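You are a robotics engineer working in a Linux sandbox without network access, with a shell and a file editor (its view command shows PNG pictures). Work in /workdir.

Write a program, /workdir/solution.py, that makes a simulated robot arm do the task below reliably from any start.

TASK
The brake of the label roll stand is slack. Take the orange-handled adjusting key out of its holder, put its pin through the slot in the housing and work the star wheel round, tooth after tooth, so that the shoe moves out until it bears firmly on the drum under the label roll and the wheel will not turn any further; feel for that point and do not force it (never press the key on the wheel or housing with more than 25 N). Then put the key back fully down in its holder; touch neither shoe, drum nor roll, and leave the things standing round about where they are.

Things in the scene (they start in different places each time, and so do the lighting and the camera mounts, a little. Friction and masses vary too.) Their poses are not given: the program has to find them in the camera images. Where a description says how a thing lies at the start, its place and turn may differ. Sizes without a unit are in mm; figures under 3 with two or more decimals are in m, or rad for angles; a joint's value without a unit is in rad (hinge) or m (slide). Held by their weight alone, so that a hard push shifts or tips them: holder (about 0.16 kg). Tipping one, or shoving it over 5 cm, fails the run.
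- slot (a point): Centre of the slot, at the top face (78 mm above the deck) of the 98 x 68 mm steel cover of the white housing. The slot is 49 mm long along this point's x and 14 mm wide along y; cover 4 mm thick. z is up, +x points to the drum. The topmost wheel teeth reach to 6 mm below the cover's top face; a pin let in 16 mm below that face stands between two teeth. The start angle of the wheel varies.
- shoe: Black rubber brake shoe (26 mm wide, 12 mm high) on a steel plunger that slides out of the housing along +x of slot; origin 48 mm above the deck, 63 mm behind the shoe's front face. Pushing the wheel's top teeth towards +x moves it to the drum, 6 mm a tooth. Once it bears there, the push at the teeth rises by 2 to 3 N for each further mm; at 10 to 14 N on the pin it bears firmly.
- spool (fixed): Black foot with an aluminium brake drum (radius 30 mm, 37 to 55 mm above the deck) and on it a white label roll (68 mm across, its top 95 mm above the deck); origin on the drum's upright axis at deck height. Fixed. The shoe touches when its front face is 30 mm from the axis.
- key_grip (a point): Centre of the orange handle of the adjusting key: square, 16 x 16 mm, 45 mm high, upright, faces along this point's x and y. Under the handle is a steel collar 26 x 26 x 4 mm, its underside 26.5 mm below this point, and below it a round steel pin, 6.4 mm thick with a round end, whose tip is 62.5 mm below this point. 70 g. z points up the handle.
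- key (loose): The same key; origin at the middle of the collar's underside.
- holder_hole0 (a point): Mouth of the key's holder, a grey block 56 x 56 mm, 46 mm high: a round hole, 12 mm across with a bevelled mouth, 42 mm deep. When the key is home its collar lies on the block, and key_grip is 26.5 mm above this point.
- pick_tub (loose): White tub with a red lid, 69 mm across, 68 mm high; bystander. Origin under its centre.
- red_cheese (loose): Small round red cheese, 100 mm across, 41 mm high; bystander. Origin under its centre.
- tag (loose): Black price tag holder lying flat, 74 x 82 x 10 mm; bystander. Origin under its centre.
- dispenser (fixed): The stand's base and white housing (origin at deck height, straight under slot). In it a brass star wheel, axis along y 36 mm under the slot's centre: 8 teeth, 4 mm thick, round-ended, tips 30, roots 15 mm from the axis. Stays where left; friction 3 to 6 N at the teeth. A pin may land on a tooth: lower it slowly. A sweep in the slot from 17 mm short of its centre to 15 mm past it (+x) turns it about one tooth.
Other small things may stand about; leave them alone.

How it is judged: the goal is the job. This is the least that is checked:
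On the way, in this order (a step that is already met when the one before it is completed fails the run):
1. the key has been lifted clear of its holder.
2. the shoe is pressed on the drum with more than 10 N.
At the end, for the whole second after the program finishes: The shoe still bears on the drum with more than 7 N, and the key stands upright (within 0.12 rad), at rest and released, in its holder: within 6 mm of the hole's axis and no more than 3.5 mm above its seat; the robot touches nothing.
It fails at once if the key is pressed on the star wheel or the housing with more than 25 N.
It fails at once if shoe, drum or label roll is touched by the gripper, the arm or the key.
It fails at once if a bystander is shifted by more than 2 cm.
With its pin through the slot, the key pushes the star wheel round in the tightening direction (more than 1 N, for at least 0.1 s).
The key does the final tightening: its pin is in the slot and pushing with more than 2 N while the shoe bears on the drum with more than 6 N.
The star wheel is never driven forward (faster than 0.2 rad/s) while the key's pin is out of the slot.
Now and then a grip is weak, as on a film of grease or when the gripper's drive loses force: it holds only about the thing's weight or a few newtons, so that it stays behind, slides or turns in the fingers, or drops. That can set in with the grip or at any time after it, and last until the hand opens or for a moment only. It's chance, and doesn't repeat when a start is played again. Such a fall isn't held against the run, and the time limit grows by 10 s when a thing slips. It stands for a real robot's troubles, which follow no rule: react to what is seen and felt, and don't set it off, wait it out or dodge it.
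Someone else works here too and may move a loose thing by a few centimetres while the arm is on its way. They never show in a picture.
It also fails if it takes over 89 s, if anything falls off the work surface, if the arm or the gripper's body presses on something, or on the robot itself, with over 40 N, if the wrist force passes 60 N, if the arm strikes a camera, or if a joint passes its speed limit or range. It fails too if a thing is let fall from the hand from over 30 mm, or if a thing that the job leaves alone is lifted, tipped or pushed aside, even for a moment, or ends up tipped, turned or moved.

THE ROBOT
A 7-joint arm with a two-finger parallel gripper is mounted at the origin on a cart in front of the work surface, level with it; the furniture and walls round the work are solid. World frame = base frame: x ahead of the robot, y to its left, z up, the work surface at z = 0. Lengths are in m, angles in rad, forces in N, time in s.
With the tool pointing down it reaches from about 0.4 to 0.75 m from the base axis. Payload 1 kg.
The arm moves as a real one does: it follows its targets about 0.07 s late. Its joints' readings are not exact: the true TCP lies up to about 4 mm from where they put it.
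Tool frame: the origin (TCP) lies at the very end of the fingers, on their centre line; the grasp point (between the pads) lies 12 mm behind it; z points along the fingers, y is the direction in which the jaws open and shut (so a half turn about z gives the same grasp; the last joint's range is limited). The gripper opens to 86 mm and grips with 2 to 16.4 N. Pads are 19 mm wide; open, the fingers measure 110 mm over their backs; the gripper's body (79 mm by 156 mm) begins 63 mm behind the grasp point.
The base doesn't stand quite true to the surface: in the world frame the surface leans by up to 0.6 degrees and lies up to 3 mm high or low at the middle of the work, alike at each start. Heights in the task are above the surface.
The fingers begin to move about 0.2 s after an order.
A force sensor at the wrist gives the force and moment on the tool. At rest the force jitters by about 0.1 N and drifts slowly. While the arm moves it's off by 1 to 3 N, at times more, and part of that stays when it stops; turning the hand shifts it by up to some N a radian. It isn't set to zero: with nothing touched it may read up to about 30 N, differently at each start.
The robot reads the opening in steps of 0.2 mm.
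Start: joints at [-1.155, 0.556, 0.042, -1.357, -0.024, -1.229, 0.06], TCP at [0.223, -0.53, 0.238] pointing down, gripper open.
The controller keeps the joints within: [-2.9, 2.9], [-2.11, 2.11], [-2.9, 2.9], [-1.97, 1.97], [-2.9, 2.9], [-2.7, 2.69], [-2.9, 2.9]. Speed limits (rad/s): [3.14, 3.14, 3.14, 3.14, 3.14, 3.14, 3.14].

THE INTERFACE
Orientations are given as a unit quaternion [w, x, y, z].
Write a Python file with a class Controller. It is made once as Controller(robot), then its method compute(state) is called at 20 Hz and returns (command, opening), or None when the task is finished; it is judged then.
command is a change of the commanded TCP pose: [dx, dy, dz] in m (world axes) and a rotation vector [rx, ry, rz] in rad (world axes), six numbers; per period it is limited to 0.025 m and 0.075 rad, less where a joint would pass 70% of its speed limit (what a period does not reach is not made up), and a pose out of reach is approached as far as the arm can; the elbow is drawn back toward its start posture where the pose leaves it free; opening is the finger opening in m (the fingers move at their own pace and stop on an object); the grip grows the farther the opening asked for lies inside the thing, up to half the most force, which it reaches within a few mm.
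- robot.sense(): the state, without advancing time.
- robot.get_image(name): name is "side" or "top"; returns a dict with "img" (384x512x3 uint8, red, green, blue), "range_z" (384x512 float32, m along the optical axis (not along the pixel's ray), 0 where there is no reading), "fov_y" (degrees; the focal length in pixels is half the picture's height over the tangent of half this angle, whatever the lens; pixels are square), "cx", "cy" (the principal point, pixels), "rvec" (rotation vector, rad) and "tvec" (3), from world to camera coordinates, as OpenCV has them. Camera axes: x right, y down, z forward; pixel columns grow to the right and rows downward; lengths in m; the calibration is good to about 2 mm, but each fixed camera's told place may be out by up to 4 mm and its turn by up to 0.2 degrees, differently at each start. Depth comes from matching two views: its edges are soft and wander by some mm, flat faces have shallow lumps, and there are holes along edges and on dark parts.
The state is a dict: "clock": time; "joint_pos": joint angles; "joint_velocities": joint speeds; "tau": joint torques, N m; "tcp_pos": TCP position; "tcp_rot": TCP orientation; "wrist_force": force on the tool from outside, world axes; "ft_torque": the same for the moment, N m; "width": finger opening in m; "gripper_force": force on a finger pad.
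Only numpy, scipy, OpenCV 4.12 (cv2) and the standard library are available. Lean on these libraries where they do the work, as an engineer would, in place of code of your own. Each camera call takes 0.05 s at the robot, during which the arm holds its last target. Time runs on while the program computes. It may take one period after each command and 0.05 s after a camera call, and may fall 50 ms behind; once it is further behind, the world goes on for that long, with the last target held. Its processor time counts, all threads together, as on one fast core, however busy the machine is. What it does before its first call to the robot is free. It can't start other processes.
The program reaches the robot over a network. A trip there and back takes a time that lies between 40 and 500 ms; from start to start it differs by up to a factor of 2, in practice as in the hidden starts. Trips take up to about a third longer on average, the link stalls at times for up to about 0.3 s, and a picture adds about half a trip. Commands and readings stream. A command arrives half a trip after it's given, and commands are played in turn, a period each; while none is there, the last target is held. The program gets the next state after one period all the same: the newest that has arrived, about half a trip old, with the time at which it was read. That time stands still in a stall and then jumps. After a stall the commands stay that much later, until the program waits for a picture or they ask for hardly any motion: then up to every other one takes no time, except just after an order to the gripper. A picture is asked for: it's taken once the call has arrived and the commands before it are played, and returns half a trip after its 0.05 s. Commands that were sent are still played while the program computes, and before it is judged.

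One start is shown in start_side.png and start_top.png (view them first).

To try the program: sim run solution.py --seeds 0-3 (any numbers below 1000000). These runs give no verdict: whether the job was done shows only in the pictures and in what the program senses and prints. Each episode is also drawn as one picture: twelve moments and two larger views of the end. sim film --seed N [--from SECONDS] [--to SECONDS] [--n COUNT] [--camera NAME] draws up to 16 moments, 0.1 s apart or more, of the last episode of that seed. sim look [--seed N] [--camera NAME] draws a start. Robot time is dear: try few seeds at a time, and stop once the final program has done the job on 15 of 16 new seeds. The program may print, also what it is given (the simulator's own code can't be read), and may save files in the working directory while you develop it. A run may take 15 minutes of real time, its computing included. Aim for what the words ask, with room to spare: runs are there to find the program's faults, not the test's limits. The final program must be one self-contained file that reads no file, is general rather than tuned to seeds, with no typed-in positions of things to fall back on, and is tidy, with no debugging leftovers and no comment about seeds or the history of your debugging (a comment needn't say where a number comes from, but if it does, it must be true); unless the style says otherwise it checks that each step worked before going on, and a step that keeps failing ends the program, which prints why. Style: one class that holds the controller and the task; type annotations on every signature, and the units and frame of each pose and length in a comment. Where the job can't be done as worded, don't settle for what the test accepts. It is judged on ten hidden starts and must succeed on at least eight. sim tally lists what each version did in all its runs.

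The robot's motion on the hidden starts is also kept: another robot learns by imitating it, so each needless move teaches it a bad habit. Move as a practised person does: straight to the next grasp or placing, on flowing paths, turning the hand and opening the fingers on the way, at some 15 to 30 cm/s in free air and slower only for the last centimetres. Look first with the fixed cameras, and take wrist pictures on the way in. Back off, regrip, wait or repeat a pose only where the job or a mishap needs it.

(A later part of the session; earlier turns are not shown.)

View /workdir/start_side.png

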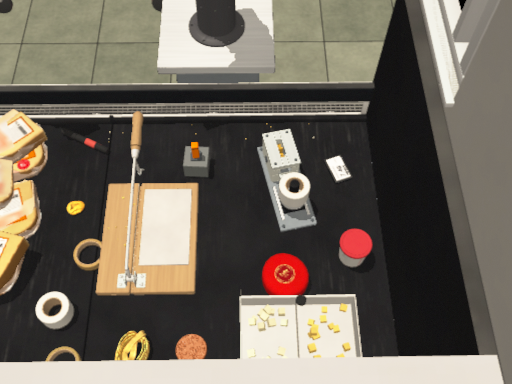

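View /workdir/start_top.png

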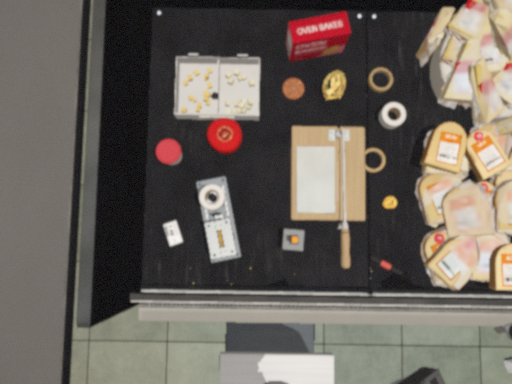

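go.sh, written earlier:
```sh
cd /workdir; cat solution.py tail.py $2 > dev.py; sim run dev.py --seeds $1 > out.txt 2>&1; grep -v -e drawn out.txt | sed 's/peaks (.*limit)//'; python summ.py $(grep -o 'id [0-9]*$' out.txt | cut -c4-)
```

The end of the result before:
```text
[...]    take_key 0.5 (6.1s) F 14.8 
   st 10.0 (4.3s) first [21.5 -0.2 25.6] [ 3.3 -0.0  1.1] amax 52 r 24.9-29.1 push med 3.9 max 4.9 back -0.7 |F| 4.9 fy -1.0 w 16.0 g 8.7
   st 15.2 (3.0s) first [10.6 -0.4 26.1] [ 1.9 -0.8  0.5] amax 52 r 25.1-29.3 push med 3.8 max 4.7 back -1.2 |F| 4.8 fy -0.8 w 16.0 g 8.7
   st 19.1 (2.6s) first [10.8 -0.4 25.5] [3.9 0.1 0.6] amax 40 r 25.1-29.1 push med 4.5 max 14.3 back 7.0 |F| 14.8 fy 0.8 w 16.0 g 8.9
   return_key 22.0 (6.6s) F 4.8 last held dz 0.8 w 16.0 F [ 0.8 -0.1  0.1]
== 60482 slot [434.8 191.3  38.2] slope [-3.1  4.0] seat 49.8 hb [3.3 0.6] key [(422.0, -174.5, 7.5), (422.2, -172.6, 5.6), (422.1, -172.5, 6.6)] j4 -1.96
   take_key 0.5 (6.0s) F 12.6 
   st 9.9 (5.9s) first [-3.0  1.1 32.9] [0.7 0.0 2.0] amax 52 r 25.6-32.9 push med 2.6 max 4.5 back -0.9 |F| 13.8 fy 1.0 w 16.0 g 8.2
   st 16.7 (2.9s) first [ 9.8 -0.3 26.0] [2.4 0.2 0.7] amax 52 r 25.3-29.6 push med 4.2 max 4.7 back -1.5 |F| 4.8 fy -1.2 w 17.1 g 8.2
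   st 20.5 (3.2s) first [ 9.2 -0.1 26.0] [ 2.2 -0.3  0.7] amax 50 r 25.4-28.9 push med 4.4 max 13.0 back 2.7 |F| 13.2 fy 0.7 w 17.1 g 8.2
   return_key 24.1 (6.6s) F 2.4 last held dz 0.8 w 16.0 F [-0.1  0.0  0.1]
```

```bash
cd /workdir && cat -n solution.py
```

```bash
cd /workdir && cat tail.py go.sh summ.py tr.py; sim tally
```

```text
     1	"""Tighten the brake of the label roll stand with its adjusting key.
     2	
     3	Units are m, rad, N and s. Positions are in the world (base) frame unless a comment says
     4	otherwise. A "flat pose" is (x, y, yaw) on the deck, in the world frame. The slot frame has its
     5	origin at the slot's centre on the cover's top face, +x towards the drum and z up.
     6	"""
     7	from collections import deque
     8	from typing import Any, Callable, Generator, Optional, Sequence
     9	
    10	import cv2
    11	import numpy as np
    12	from scipy.ndimage import map_coordinates
    13	from scipy.optimize import least_squares, minimize
    14	from scipy.spatial.transform import Rotation
    15	from scipy.special import ndtr
    16	
    17	Array = np.ndarray
    18	View = dict[str, Any]                       # a camera picture with its calibration
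    19	Command = tuple[Array, float]               # TCP step (m, rad, world axes), opening (m)
    20	Steps = Generator[Command, None, Any]       # an action: one command per period
    21	
    22	DT = 0.05                                   # s, control period
    23	UP = np.array([0.0, 0.0, 1.0])
    24	START_TCP = (0.223, -0.530, 0.238)          # m, world: the commanded TCP at the start
    25	
    26	# Sizes of the things, m; heights are above the deck.
    27	COVER_TOP = 0.078
    28	HOLDER_TOP = 0.046
    29	COLLAR_TOP = 0.050                          # with the key at home
    30	HANDLE_TOP = 0.095                          # with the key at home
    31	PIN_LENGTH = 0.036                          # below the collar
    32	PIN_RADIUS = 0.0032
    33	BALL_REACH = 0.0368                         # fingertips on the collar to the pin end's centre
    34	AXIS_DEPTH = 0.036                          # the wheel's axis below the cover's top
    35	
    36	# A stroke follows a tooth round the wheel. The grip bears little sideways load on the pin, so the
    37	# arc lies on the wheel's forward side, where much of the push acts along the key. The centre of
    38	# the pin's round end is placed in wheel coordinates: (angle from upright towards the drum in rad,
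    39	# y of the slot frame in m, radius from the wheel's axis in m).
    40	ENTRY_ANGLE = -0.08
    41	END_ANGLE = 0.89
    42	LAST_ANGLE = 1.02                           # the end of a stroke in which the shoe begins to bear
    43	WORK_RADIUS = 0.0265
    44	ENGAGED_RADIUS = 0.031                      # farther in, the pin stands between the teeth
    45	TIP_RADIUS = 0.0332                         # farther out, the pin passes over the teeth
    46	COVER_RADIUS = AXIS_DEPTH + PIN_RADIUS      # the pin's tip is level with the cover's top
    47	MOST_LEAN = 0.21                            # rad, pin end first
    48	PRY_LAG = 2.1                               # the pin's end trails this much per m of prying
    49	PRY_DROP = 0.5                              # and sinks this much
    50	BEARING_PUSH = 6.5                          # N on the pin: more than the wheel's friction
    51	LEAST_FIRM_PUSH = 10.0                      # N
    52	FIRM_PUSH = 11.0                            # N
    53	
    54	# Hand, m.
    55	HANDLE_WIDTH = 0.016
    56	OPEN_WIDTH = 0.044
    57	CARRY_RISE = 0.098                          # above the key's seat; the pin clears the cover
    58	FINGER_TIP = (0.0195, 0.0065)               # width and thickness
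    59	LOOK_HEIGHT = 0.166                         # TCP height that leaves the key in the side view
    60	OUTLINE_PITCH = 0.0025                      # m, of the grids searched for the holder
    61	BLUR = {"side": 0.6, "top": 1.1}            # px, softness of edges in each camera
    62	
    63	
    64	class Controller:
    65	    """Finds key and slot, works the star wheel until it is felt to stop, returns the key."""
    66	
    67	    def __init__(self, robot: Any) -> None:
    68	        self.robot = robot
    69	        self.state = robot.sense()
    70	        jaws = self._tool().apply([0.0, -1.0, 0.0])
    71	        self.pos = np.array(START_TCP)                              # m, world: commanded TCP
    72	        self.rot = self._down(np.arctan2(jaws[1], jaws[0]))         # commanded, tool to world
    73	        self.speed = 0.0                                            # m/s of the commanded TCP
    74	        self.opening = OPEN_WIDTH                                   # m
    75	        self.forces = deque([self.state["wrist_force"]], maxlen=5)  # N, world axes
    76	        self.zero = self.state["wrist_force"]                       # N, reading in free air
    77	        self.grips = deque([0.0], maxlen=3)                         # N on a pad
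    78	        self.stale = 0                                              # periods without news
    79	        self.slot = np.zeros(3)                                     # flat pose
    80	        self.holder = np.zeros(3)                                   # flat pose
    81	        self.key = np.zeros(3)                                      # flat pose, in the holder
    82	        self.backdrop: View = {}                # the side view without the arm
    83	        self.side_bias = np.zeros(2)            # m, world: added to what the side camera sees
    84	        self.hand_bias = np.zeros(2)            # m, world: TCP as seen less TCP as read
    85	        self.parallax = np.zeros(2)             # change of hand_bias per m that the deck is high
    86	        self.slope = np.zeros(2)                # rise of the deck per m along world x and y
    87	        self.seat = np.zeros(3)                 # m, world: TCP on the collar of the key at home
    88	        self.holding = False
    89	        self.tight = False
    90	        self.rounds = 0                         # times that the key has been fetched
    91	        self.task = self._begin()
    92	
    93	    def compute(self, state: dict[str, Any]) -> Optional[Command]:
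    94	        self.stale = self.stale + 1 if state["clock"] <= self.state["clock"] else 0
    95	        self.state = state
    96	        self.forces.append(state["wrist_force"])
    97	        self.grips.append(state["gripper_force"])
    98	        if self.holding and state["width"] < HANDLE_WIDTH - 0.005:
    99	            print("The key has slipped from the fingers.")
   100	            self.holding = False
   101	            self.task = self._recover()
   102	        try:
   103	            return next(self.task, None)
   104	        except RuntimeError as reason:
   105	            print(f"Stopped: {reason}")
   106	            return None
   107	
   108	    # ---------------------------------------------------------------- the task
   109	
   110	    def _begin(self) -> Steps:
   111	        self._survey()
   112	        yield from self._work()
   113	
   114	    def _work(self) -> Steps:
   115	        """Fetch the key, tighten and return it; a slipping key is gripped anew at its holder."""
   116	        while not self.tight:
   117	            self.rounds += 1
   118	            if self.rounds > 4:
   119	                raise RuntimeError("the wheel could not be brought to a firm stop")
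   120	            yield from self._take_key()
   121	            yield from self._tighten()
   122	            yield from self._return_key()
   123	        print("The brake is firm and the key is back in its holder.")
   124	
   125	    def _recover(self) -> Steps:
   126	        """Go on after the key has left the fingers."""
   127	        self.opening = OPEN_WIDTH
   128	        yield from self._glide([[*self.pos[:2], max(self.pos[2] + 0.01, LOOK_HEIGHT)]], self.rot)
   129	        yield from self._work()
   130	
   131	    def _survey(self) -> None:
   132	        """Find slot, holder, key and the deck's lean with both cameras."""
   133	        top, side = self._look("top"), self._look("side")
   134	        slot_top = self._fit_slot(top, self._spot_stand(top))
   135	        slot_side = self._fit_slot(side, slot_top)
   136	        self.slot = (slot_top + slot_side) / 2
   137	        self.side_bias = (slot_top - slot_side)[:2] / 2
   138	        self.holder = self._spot_holder(top, side)
   139	        self.key = self._find_key(side)
   140	        if self.key is None:
   141	            raise RuntimeError("the key is not in its holder")
   142	        self.slope = (self._deck_slope(top) + self._deck_slope(side)) / 2
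   143	        self.backdrop = side
   144	
   145	    def _take_key(self) -> Steps:
   146	        """Look at key and finger together on the way in, then grip the handle."""
   147	        for attempt in range(5):
   148	            self.opening = OPEN_WIDTH
   149	            yield from self._glide([self._lookout()], self._down(self.key[2]))
   150	            yield from self._wait(0.15)
   151	            view = self._look("side")
   152	            self._tare()
   153	            self.key = self._find_key(view)
   154	            if self.key is None:
   155	                raise RuntimeError("the key is not in its holder")
   156	            if not self._find_finger(view) and attempt == 0:
   157	                self.backdrop = view
   158	                continue
   159	            if (yield from self._seat_fingers()):
   160	                self.hand_bias = self.hand_bias + self.parallax * (self.seat[2] - COLLAR_TOP)
   161	                self.holding = True
   162	                return
   163	            print("The grip is not good; gripping again.")
   164	            self.opening = OPEN_WIDTH
   165	            yield from self._glide([self.pos + 0.008 * UP], self.rot, 0.015, 0.015)
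   166	            yield from self._glide([[*self.pos[:2], HANDLE_TOP + 0.03]], self.rot, 0.1, 0.1)
   167	        raise RuntimeError("the key could not be gripped")
   168	
   169	    def _lookout(self) -> Array:
   170	        """The TCP place (m, world) nearest above the key from which the side camera sees the
   171	        key, and the front finger against dark deck."""
   172	        finger = 0.03 * self._turn(self.key[2])[:, 0]
   173	        places = [np.array([*self.key[:2] - self.hand_bias + shift, LOOK_HEIGHT])
   174	                  for shift in ((0, 0), (0.02, -0.07), (0.02, 0.07), (0.05, -0.07), (0.05, 0.07))]
   175	
   176	        def clutter(place: Array) -> float:
   177	            region = self._region(self.backdrop, (place + finger)[None], 8)
   178	            return max(np.percentile(self.backdrop["img"][..., 2][region], 92), 75.0)
   179	
   180	        return min(places, key=clutter)
   181	
   182	    def _seat_fingers(self) -> Steps:
   183	        """Close with the fingertips resting on the collar, which braces the key against the
   184	        push; True if the grip is good."""
   185	        xy = self.key[:2] - self.hand_bias
   186	        way = [[*xy, HANDLE_TOP + 0.025], [*xy, COLLAR_TOP + 0.020]]
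   187	        if (yield from self._glide(way, self._down(self.key[2]), 0.15, 0.025, limit=7.0)):
   188	            return False
   189	        self.opening = HANDLE_WIDTH + 0.0008
   190	        if (yield from self._feel([*xy, COLLAR_TOP + 0.008], 0.025, 0.012, limit=5.0)):
   191	            return False
   192	        self._tare()
   193	        if not (yield from self._feel([*xy, COLLAR_TOP - 0.011], 0.009, 0.004, limit=2.0)):
   194	            return False
   195	        self.opening = 0.0
   196	        yield from self._ease_off(0.001)
   197	        yield from self._wait(0.3)
   198	        self.seat = self.state["tcp_pos"].copy()
   199	        # The shoulder breaks loose last, so a brisk, straight lift would jerk towards the base.
   200	        outward = np.array([*xy, 0.0]) / np.linalg.norm(xy)
   201	        yield from self._glide([self.pos + 0.006 * UP + 0.003 * outward], self.rot, 0.015, 0.015)
   202	        return (abs(self.state["width"] - HANDLE_WIDTH) < 0.0025
   203	                and self.state["gripper_force"] > 6.0)
   204	
   205	    def _tighten(self) -> Steps:
   206	        """Carry the key to the slot and work the wheel until it stops firmly or the key slips."""
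   207	        pin = np.array([ENTRY_ANGLE, 0.0, COVER_RADIUS + 0.005])        # wheel coordinates
   208	        entry, lean = self._pin_pose(pin)
   209	        high = self.seat[2] + CARRY_RISE
   210	        way = [[*self.seat[:2], high], [*entry[:2], high], entry]
   211	        if (yield from self._glide(way, lean, end_speed=0.009, straight=0.037, limit=10.0)):
   212	            print("The key met something on its way to the slot.")
   213	            return
   214	        self._tare()
   215	        for stroke in range(10):
   216	            outcome = yield from self._stroke(pin, 0.008 if stroke == 0 else 0.014)
   217	            pin[::2] = ENTRY_ANGLE, COVER_RADIUS - 0.001
   218	            self.tight = outcome == "firm"
   219	            yield from self._back_out(pin if outcome == "swept" else None)
   220	            if self.tight:
   221	                return
   222	            if outcome != "swept":
   223	                print(f"Stroke given up: {outcome}.")
   224	                return
   225	        raise RuntimeError("the wheel does not come to a stop")
   226	
   227	    def _stroke(self, pin: Array, sink: float) -> Steps:
   228	        """Let the pin in at `sink` m/s and push one tooth on, by feel; returns how it ended.
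   229	
   230	        `pin` is the commanded place in wheel coordinates and is moved along.
   231	        """
   232	        pushes = []                                     # N, while the pin drives the tooth
   233	        end = END_ANGLE
   234	        for _ in range(int(10.0 / DT)):
   235	            (angle, _, radius), (push, sideways, outward) = self._pin_reading()
   236	            load = np.linalg.norm([push, sideways, outward])
   237	            pried = max(self.state["width"] - HANDLE_WIDTH, 0.0)
   238	            if radius < ENGAGED_RADIUS and push > 2.5:
   239	                pushes.append(push)
   240	                if push >= (FIRM_PUSH if pried < 0.003 else LEAST_FIRM_PUSH):
   241	                    return "firm"
   242	                if angle > 0.6 and push > min(np.median(pushes) + 1.3, BEARING_PUSH):
   243	                    end = LAST_ANGLE
   244	            if pried > (0.008 if load > BEARING_PUSH else 0.004) or self._grip() < 4.0:
   245	                return "the key gives way in the fingers"
   246	            if load > 19.0:
   247	                return "the pin is jammed"
   248	            if radius > TIP_RADIUS + 0.0035 and outward > 4.0:
   249	                return "the pin met the cover"
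   250	            if angle > end - 0.02:
   251	                return "swept"
   252	            if radius > TIP_RADIUS + 0.001 and load < 2.0:
   253	                self.zero = self.zero + 0.2 * (self.state["wrist_force"] - self.zero)
   254	            if self.stale < 2:
   255	                # Under load the command runs ahead, the arm dips and a pried key slides down.
   256	                goal = min(WORK_RADIUS, (0.0195 + 0.018 * self._lean()) / np.sin(max(pin[0], 0.1)))
< truncated lines 257-535 >
...e seen")
   536	        self.holder = pose + [*self.side_bias, 0.0]
   537	
   538	    def _squares(self, view: View, points: Array) -> Array:
   539	        """For each point of a level grid (m, world): how well the edges round it follow the
   540	        outline of the holder's top, at most 1, and less where bare deck is seen inside."""
   541	        edges = self._edges(self._sample(view, view["img"][..., 2], points),
   542	                            self._sample(view, np.float32(view["screen"]), points) > 0)
   543	        spots = self._grid((0, 0, 0), 0.045, 0.045, 0.0, OUTLINE_PITCH)
   544	        scores = []
   545	        for yaw in np.radians(np.arange(-40, 50, 10)):
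   546	            reach = np.abs(spots @ self._turn(yaw)).max(axis=-1)
   547	            square = np.float32(np.clip((0.028 - reach) / OUTLINE_PITCH + 0.5, 0.0, 1.0))
   548	            outline = np.gradient(square)[::-1]
   549	            scores.append(sum(cv2.filter2D(seen, -1, drawn, borderType=cv2.BORDER_CONSTANT)
   550	                              for seen, drawn in zip(edges, outline)) / np.hypot(*outline).sum())
   551	        raised = cv2.blur(np.float32(~(self._heights(view, points) < HOLDER_TOP / 2)), (15, 15))
   552	        return np.max(scores, axis=0) * raised
   553	
   554	    def _fit_holder(self, view: View, guess: Array) -> tuple[Array, float]:
   555	        """Flat pose near `guess` (m, world) at which the holder's silhouette and top best follow
   556	        light-to-dark edges, and their strength. Shadows on the block do not shift them."""
   557	        edges = self._edges(view["img"][..., 2], view["screen"])
   558	        u = np.linspace(0.1, 0.9, 12)[:, None, None]
   559	
   560	        def weakness(pose: Array) -> float:
   561	            corners = np.vstack([self._rect(pose, 0.028, 0.028, z) for z in (0.0, HOLDER_TOP)])
   562	            pixels = np.float32(self._project(view, corners))
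   563	            outlines = [cv2.convexHull(part)[:, 0] for part in (pixels, pixels[4:])]
   564	            ends = np.vstack(outlines)
   565	            sides = np.vstack([np.roll(outline, -1, axis=0) for outline in outlines]) - ends
   566	            along_x, along_y = (map_coordinates(edge, (ends + u * sides).T[::-1], order=1)
   567	                                for edge in edges)
   568	            outward = along_x.mean(axis=1) @ sides[:, 1] - along_y.mean(axis=1) @ sides[:, 0]
   569	            return outward / np.linalg.norm(sides, axis=1).sum()
   570	
   571	        places = self._grid((*guess[:2], 0.0), 0.008, 0.008, 0.0, 0.004).reshape(-1, 3)
   572	        start = min((place + yaw * UP for place in places for yaw in np.arange(-0.7, 0.8, 0.2)),
   573	                    key=weakness)
   574	        simplex = start + np.vstack([np.zeros(3), np.diag([0.002, 0.002, 0.1])])
   575	        best = minimize(weakness, start, method="Nelder-Mead",
   576	                        options={"initial_simplex": simplex, "xatol": 1e-3, "fatol": 1e-4})
   577	        return best.x, -best.fun
   578	
   579	    def _find_key(self, view: View) -> Optional[Array]:
   580	        """Flat pose of the key in its holder, from the side view; None if it is not there.
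   581	
   582	        Where something hides the handle, the holder's pose stands in for it.
   583	        """
   584	        self._find_holder(view)
   585	        start = self.holder - [*self.side_bias, 0.0]
   586	
   587	        def faces(pose: Array) -> list[Array]:
   588	            return self._block(pose, HANDLE_WIDTH / 2, COLLAR_TOP, HANDLE_TOP)
   589	
   590	        handle = self._region(view, np.vstack(faces(start)), 0)
   591	        if (view["orange"] | view["wood"])[handle].mean() < 0.4:
   592	            return None
   593	        if view["orange"][handle].mean() > 0.4:
   594	            region = self._region(view, np.vstack(faces(start)), 4) & ~view["wood"]
   595	            pose, quality = self._fit(view, view["img"][..., 0] - view["img"][..., 2], region,
   596	                                      faces, [start + yaw * UP for yaw in (-0.3, 0.3)])
   597	            if quality > 0.85:
   598	                start = pose
   599	        return np.array([*start[:2] + self.side_bias, self._wrap(start[2], np.pi / 2)])
   600	
   601	    def _find_finger(self, view: View) -> bool:
   602	        """Set the hand's bias from the finger that faces the side camera; True if it was seen."""
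   603	        tcp, tool = self.state["tcp_pos"], self._tool()
   604	        inner, (width, thickness) = self.state["width"] / 2, FINGER_TIP
   605	        outline = np.array([[1, 0], [1, 1], [-1, 1], [-1, 0]]) * [width / 2, thickness] + [0, inner]
   606	        tip = tcp + tool.apply(np.column_stack([outline * [1, -1], np.zeros(4)]))
   607	        end = tip[1:3].mean(axis=0)
   608	
   609	        def faces(shift: Array) -> list[Array]:
   610	            low = tip + [*shift, 0.0]
   611	            high = low + 0.04 * UP
   612	            return [np.array([high[i], low[i], low[i + 1], high[i + 1]]) for i in range(3)]
   613	
   614	        blue = np.ascontiguousarray(view["img"][..., 2])
   615	        pattern = np.zeros((7, 13), np.float32)
   616	        pattern[:5, 2:11] = 1.0                         # a light stub, its end at pixel (6, 4.5)
   617	        left, upper = np.int32(self._project(view, end).round()) - [12, 10]
   618	        scores = cv2.matchTemplate(blue[upper:upper + 18, left:left + 25], pattern,
   619	                                   cv2.TM_CCOEFF_NORMED)
   620	        seen = np.add(cv2.minMaxLoc(scores)[3], [left + 6, upper + 4.5])
   621	        shift = (self._on_level(view, seen, end[2]) - end)[:2]
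   622	        stub = tip + [*shift, 0.0]
   623	        region = self._region(view, np.vstack([stub, stub + 0.008 * UP]), 2)
   624	        shift, quality = self._fit(view, blue, region, faces, [shift])
   625	        bias = shift + self.side_bias
   626	        found = quality > 0.7 and np.linalg.norm(bias) < 0.016
   627	        self.parallax = found * (end - view["eye"])[:2] / (view["eye"][2] - end[2])
   628	        if found:
   629	            self.hand_bias = bias
   630	        return found
   631	
   632	    def _deck_slope(self, view: View) -> Array:
   633	        """Rise of the deck per m along world x and y, round key and slot."""
   634	        middle = (self.key[:2] + self.slot[:2]) / 2 + [0.08, 0.0]
   635	        points = self._grid((*middle, 0.0), 0.16, 0.33, 0.0, 0.008).reshape(-1, 3)
   636	        heights = self._heights(view, points)
   637	        terms = np.column_stack([points[:, :2], np.ones(len(points))])
   638	        deck = np.abs(heights - np.nanpercentile(heights, 30)) < 0.012
   639	        for _ in range(4):
   640	            plane = np.linalg.lstsq(terms[deck], heights[deck], rcond=None)[0]
   641	            deck = np.abs(heights - terms @ plane) < 0.006
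   642	        return np.clip(plane[:2], -0.01, 0.01)
   643	
   644	    # ---------------------------------------------------------------- picture geometry
   645	
   646	    def _look(self, name: str) -> View:
   647	        view = dict(self.robot.get_image(name))
   648	        self.state = self.robot.sense()
   649	        self.speed = 0.0
   650	        axes = cv2.Rodrigues(np.asarray(view["rvec"], float))[0]        # world to camera
   651	        view.update(img=np.float32(view["img"]), axes=axes, blur=BLUR[name],
   652	                    eye=-axes.T @ view["tvec"],                         # m, world
   653	                    centre=np.array([view["cx"], view["cy"]]),          # px
   654	                    focal=view["img"].shape[0] / 2 / np.tan(np.radians(view["fov_y"]) / 2))
   655	        red, green, blue = np.moveaxis(view["img"], -1, 0)
   656	        view["orange"] = (red > 2.5 * blue + 30) & (red > 1.2 * green) & (green > 0.2 * red)
   657	        # Things of wood, such as the cheese cutter's handle, may hide the holder and the key.
   658	        wood = np.uint8((0.75 * red > blue + 10) & (blue > 0.3 * red) & (red > 70))
   659	        kernel = np.ones((3, 3), np.uint8)
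   660	        pixels = np.moveaxis(np.indices(red.shape)[::-1], 0, -1)
   661	        heights = view["eye"][2] + self._rays(view, pixels)[..., 2] * view["range_z"]
   662	        view["heights"] = np.where(view["range_z"] > 0, heights, np.nan)        # m, world
   663	        view["wood"] = cv2.dilate(cv2.morphologyEx(wood, cv2.MORPH_OPEN, kernel), kernel) > 0
   664	        view["screen"] = view["wood"] | (view["heights"] > HANDLE_TOP - 0.01)
   665	        return view
   666	
   667	    @staticmethod
   668	    def _project(view: View, points: Array) -> Array:
   669	        """Pixels (column, row) of `points` (m, world)."""
   670	        local = (points - view["eye"]) @ view["axes"].T
   671	        return local[..., :2] / local[..., 2:] * view["focal"] + view["centre"]
   672	
   673	    @staticmethod
   674	    def _rays(view: View, pixels: Array) -> Array:
   675	        """World directions of `pixels`, one unit long on the optical axis."""
   676	        flat = (pixels - view["centre"]) / view["focal"]
   677	        return np.concatenate([flat, np.ones_like(flat[..., :1])], axis=-1) @ view["axes"]
   678	
   679	    def _on_level(self, view: View, pixels: Array, height: float) -> Array:
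   680	        """Where the rays of `pixels` meet the level `height` (m, world)."""
   681	        rays = self._rays(view, pixels)
   682	        return view["eye"] + rays * (height - view["eye"][2]) / rays[..., 2:]
   683	
   684	    def _sample(self, view: View, channel: Array, points: Array) -> Array:
   685	        """A channel's values towards a grid of `points` (m, world)."""
   686	        return cv2.remap(np.ascontiguousarray(channel), np.float32(self._project(view, points)),
   687	                         None, cv2.INTER_LINEAR)
   688	
   689	    @staticmethod
   690	    def _edges(channel: Array, hidden: Array) -> list[Array]:
   691	        """Gradient along columns and rows, squashed to under 1 and left out where `hidden`."""
   692	        slopes = np.gradient(cv2.GaussianBlur(channel, (0, 0), 0.6))[::-1]
   693	        seen = 1 - cv2.dilate(np.uint8(hidden), np.ones((3, 3), np.uint8))
   694	        return [seen * slope / (np.hypot(*slopes) + 5.0) for slope in slopes]
   695	
   696	    def _heights(self, view: View, points: Array) -> Array:
   697	        """World height (m) of what is seen towards `points` (m, world); NaN if unknown."""
   698	        rows, columns = view["range_z"].shape
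   699	        pixels = np.clip(self._project(view, points).round(), 0, [columns - 1, rows - 1]).astype(int)
   700	        return view["heights"][pixels[..., 1], pixels[..., 0]]
   701	
   702	    def _height_error(self, view: View, points: Array, expected: Array | float) -> Array:
   703	        """Mean misfit (m) between the heights seen towards `points` and those `expected`."""
   704	        return np.nan_to_num(np.abs(self._heights(view, points) - expected), nan=0.03).mean(axis=-1)
   705	
   706	    def _spots(self, view: View, mask: Array, height: float, least: int, most: int) -> list[Array]:
   707	        """Centres (m, world, taken at `height`) of the mask's blobs of `least` to `most` px
   708	        that lie within the arm's reach."""
   709	        _, _, stats, centres = cv2.connectedComponentsWithStats(np.uint8(mask))
   710	        areas = stats[:, cv2.CC_STAT_AREA]
   711	        points = self._on_level(view, centres[(areas >= least) & (areas <= most)], height)
   712	        return [at for at in points if at[0] > 0.0 and 0.3 < np.hypot(*at[:2]) < 0.8]
   713	
   714	    def _grid(self, pose: Sequence[float], half_x: float, half_y: float, height: float,
   715	              pitch: float) -> Array:
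   716	        """Level grid of points (m, world) round a flat pose, along that pose's axes."""
   717	        x, y = np.meshgrid(np.arange(-half_x, half_x + pitch / 2, pitch),
   718	                           np.arange(-half_y, half_y + pitch / 2, pitch))
   719	        return np.stack([x, y, 0 * x], axis=-1) @ self._turn(pose[2]).T + [*pose[:2], height]
   720	
   721	    def _rect(self, pose: Array, half_x: float, half_y: float, height: float,
   722	              offset: tuple[float, float] = (0.0, 0.0)) -> Array:
   723	        """Corners (m, world) of a level rectangle at `offset` (m) in the frame of a flat pose."""
   724	        corners = np.array([[1, 1, 0], [-1, 1, 0], [-1, -1, 0], [1, -1, 0]]) * [half_x, half_y, 0]
   725	        return (corners + [*offset, 0.0]) @ self._turn(pose[2]).T + [*pose[:2], height]
   726	
   727	    def _block(self, pose: Array, half: float, bottom: float, top: float) -> list[Array]:
   728	        """Top and side faces (corners in m, world) of an upright square block at a flat pose."""
   729	        low, high = self._rect(pose, half, half, bottom), self._rect(pose, half, half, top)
   730	        return [high] + [np.array([high[i - 1], low[i - 1], low[i], high[i]]) for i in range(4)]
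   731	
   732	    def _region(self, view: View, points: Array, margin: int) -> Array:
   733	        """Mask of the outline of `points` (m, world), grown by `margin` px."""
   734	        mask = np.zeros(view["range_z"].shape, np.uint8)
   735	        cv2.fillConvexPoly(mask, cv2.convexHull(np.int32(self._project(view, points).round())), 1)
   736	        return cv2.dilate(mask, np.ones((2 * margin + 1,) * 2, np.uint8)) > 0
   737	
   738	    def _fit(self, view: View, channel: Array, region: Array,
   739	             faces: Callable[[Array], list[Array]], starts: list[Array]) -> tuple[Array, float]:
   740	        """The pose at which evenly shaded, four-cornered `faces` best explain `channel`
   741	        within `region`, and the share of its variance that they explain."""
   742	        pixels, values = np.argwhere(region)[:, ::-1], channel[region].astype(float)
   743	
   744	        def misfit(pose: Array) -> Array:
   745	            corners = self._project(view, np.array(faces(pose)))
   746	            edges = np.roll(corners, -1, axis=1) - corners
   747	            normals = edges[..., ::-1] * [1, -1] / (np.linalg.norm(edges, axis=2)[..., None] + 1e-9)
   748	            inside = ndtr((normals @ pixels.T - (normals * corners).sum(2)[..., None]) / view["blur"])
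   749	            shares = np.maximum(inside[:, :2] + inside[:, 2:] - 1, 0.0).prod(axis=1)
   750	            terms = np.vstack([np.ones(len(pixels)), shares])
   751	            shades = np.linalg.solve(terms @ terms.T + 1e-3 * np.eye(len(terms)), terms @ values)
   752	            return shades @ terms - values
   753	
   754	        best = min((least_squares(misfit, start, x_scale="jac", xtol=1e-4, ftol=1e-3, max_nfev=20)
   755	                    for start in starts), key=lambda result: result.cost)
   756	        return best.x, 1 - 2 * best.cost / (len(values) * values.var() + 1e-9)
```

```text


import pickle, os, traceback
_Base = Controller
class Controller(_Base):
    def __init__(s, robot):
        s.log=[]; s.pics=[]; s.notes=[]
        super().__init__(robot)
        s.id='%d'%abs(s.state['wrist_force'][0]*1e4)
    def _look(s,name):
        v=super()._look(name); s.pics.append((name,{**v,'img':v['img'].astype(np.uint8)},s.state,s.where(),s.pos.copy())); return v
    def where(s):
        g=s.task; n=[]
        while g is not None and hasattr(g,'gi_code'): n.append(g.gi_code.co_name.strip('_')); g=g.gi_yieldfrom
        return '/'.join(x for x in n if x not in('step','work','begin','recover'))
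    def compute(s,state):
        try: r=s.hook(super().compute(state))
        except Exception: print(traceback.format_exc()); r=None
        pr=s._pin_reading()
        s.log.append(dict(st=s.state,pos=s.pos.copy(),q=s.rot.as_quat(),w=s.where(),f=s._force(),pr=pr,op=s.opening,
            hb=s.hand_bias.copy(),cmd=(s.pos+s.rot.apply(BALL_REACH*UP)-s._wheel_centre())@s._turn(s.slot[2]),seat=s.seat.copy(),key=s.key.copy()))
        if r is None:
            print('id',s.id)
            pickle.dump(dict(log=s.log,pics=s.pics,slot=s.slot,bias=s.side_bias,slope=s.slope),open('/workdir/runs/%s.pkl'%s.id,'wb'))
        return r
    def hook(s,r): return r
cd /workdir; cat solution.py tail.py $2 > dev.py; sim run dev.py --seeds $1 > out.txt 2>&1; grep -v -e drawn out.txt | sed 's/peaks (.*limit)//'; python summ.py $(grep -o 'id [0-9]*$' out.txt | cut -c4-)
import pickle,sys,numpy as np,itertools
np.set_printoptions(linewidth=250,precision=1,suppress=True,floatmode='fixed')
K=[57.3,1e3,1e3]
for id in sys.argv[1:]:
    d=pickle.load(open('runs/%s.pkl'%id,'rb')); L=d['log']
    ks=[k for k,_ in itertools.groupby([tuple((l['key']*[1e3,1e3,57.3]).round(1).tolist()) for l in L])]
    print('==',id,'slot',d['slot']*[1e3,1e3,57.3],'slope',d['slope']*573,'seat %.1f'%(L[-1]['seat'][2]*1e3),'hb',L[-1]['hb']*1e3,'key',ks,'j4 %.2f'%min(l['st']['joint_pos'][3] for l in L))
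    G=[(k,list(g)) for k,g in itertools.groupby(L,key=lambda l:l['w'].split('/')[0]+('/s' if 'stroke' in l['w'] else ''))]
    for i,(k,g) in enumerate(G):
        if k.endswith('/s'):
            nx=(G[i+1][1] if i+1<len(G) else [])
            a=g+nx[:14]
            c=[l for l in g if np.linalg.norm(l['f'])>2]
            pin=np.array([l['pr'][0] for l in a])*K; F=np.array([l['pr'][1] for l in a])
            cc=np.array([l['pr'][0] for l in c[3:]] or [[0,0,0]])*K
            print('   st %.1f (%.1fs)'%(g[0]['st']['clock'],len(g)*.05),'first',c[0]['pr'][0]*K if c else None,c[0]['pr'][1] if c else None,'amax %.0f r %.1f-%.1f'%(pin[:,0].max(),cc[:,2].min(),cc[:,2].max()),
              'push med %.1f max %.1f back %.1f |F| %.1f fy %.1f w %.1f g %.1f'%(np.median([l['pr'][1][0] for l in c] or [0]),F[:,0].max(),min([l['pr'][1][0] for l in nx[:25]] or [0]),np.linalg.norm(F,axis=1).max(),max(F[:,1],key=abs),max(l['st']['width'] for l in a)*1e3,min(l['st']['gripper_force'] for l in a)))
        elif k and k!='tighten':
            h=[l for l in g if l['op']==0]
            print('   %s %.1f (%.1fs) F %.1f'%(k,g[0]['st']['clock'],len(g)*.05,max(np.linalg.norm(l['f']) for l in g[8:] or g)),'last held dz %.1f w %.1f F %s'%((h[-1]['pos'][2]-h[-1]['seat'][2])*1e3,h[-1]['st']['width']*1e3,h[-1]['f']) if h and k=='return_key' else '')
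import pickle,sys,numpy as np
np.set_printoptions(linewidth=250,precision=1,suppress=True,floatmode='fixed')
d=pickle.load(open('runs/%s.pkl'%sys.argv[1],'rb')); a,b,n=float(sys.argv[2]),float(sys.argv[3]),int(sys.argv[4])
for l in [l for l in d['log'] if a<=l['st']['clock']<=b][::n]:
    s=l['st']; e='w%.1f g%.1f'%(s['width']*1e3,s['gripper_force']); c=l['cmd']; p=l['pr'][0]
    if len(sys.argv)>5 or l['w'].startswith('tighten/s') or 'back_out' in l['w']: print('%.2f'%s['clock'],l['w'][8:],'cmd',c*1e3,'xz',np.array([np.sin(p[0]),np.cos(p[0])])*p[2]*1e3,p*[57.3,1e3,1e3],l['pr'][1],e)
    else: print('%.2f'%s['clock'],l['w'],l['pos']*1e3,(s['tcp_pos']-l['pos'])*1e3,l['f'],e)
version 1, cap.py: 6 runs, on seeds 0-5; peak wrist force 2 N, highest fall 0 mm, largest shift of a thing to be left alone 0 mm
version 2, cap2.py: 1 runs, on seeds 0; peak wrist force 2 N, highest fall 0 mm, largest shift of a thing to be left alone 0 mm
version 3, ex1.py: 1 runs, on seeds 1; peak wrist force 16 N, highest fall 0 mm, largest shift of a thing to be left alone 0 mm
version 4, ex1.py: 1 runs, on seeds 1; peak wrist force 12 N, highest fall 0 mm, largest shift of a thing to be left alone 0 mm
version 5, ex2.py: 1 runs, on seeds 1; peak wrist force 21 N, highest fall 0 mm, largest shift of a thing to be left alone 0 mm
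version 6, dev.py: 4 runs, on seeds 0-3; peak wrist force 23 N, highest fall 17 mm, largest shift of a thing to be left alone 0 mm
version 7, dev.py: 4 runs, on seeds 1-3,5; peak wrist force 16 N, highest fall 0 mm, largest shift of a thing to be left alone 0 mm
version 8, dev.py: 8 runs, on seeds 6-13; peak wrist force 20 N, highest fall 0 mm, largest shift of a thing to be left alone 0 mm
version 9, dev.py: 1 runs, on seeds 3; peak wrist force 2 N, highest fall 0 mm, largest shift of a thing to be left alone 0 mm
version 10, cap.py: 12 runs, on seeds 16,18,20,23,28,31,40,44-46,51,53; peak wrist force 2 N, highest fall 0 mm, largest shift of a thing to be left alone 0 mm
version 11, dev.py: 8 runs, on seeds 6-8,10-12,20,31; peak wrist force 18 N, highest fall 0 mm, largest shift of a thing to be left alone 0 mm
The program as it stands hasn't run.
```

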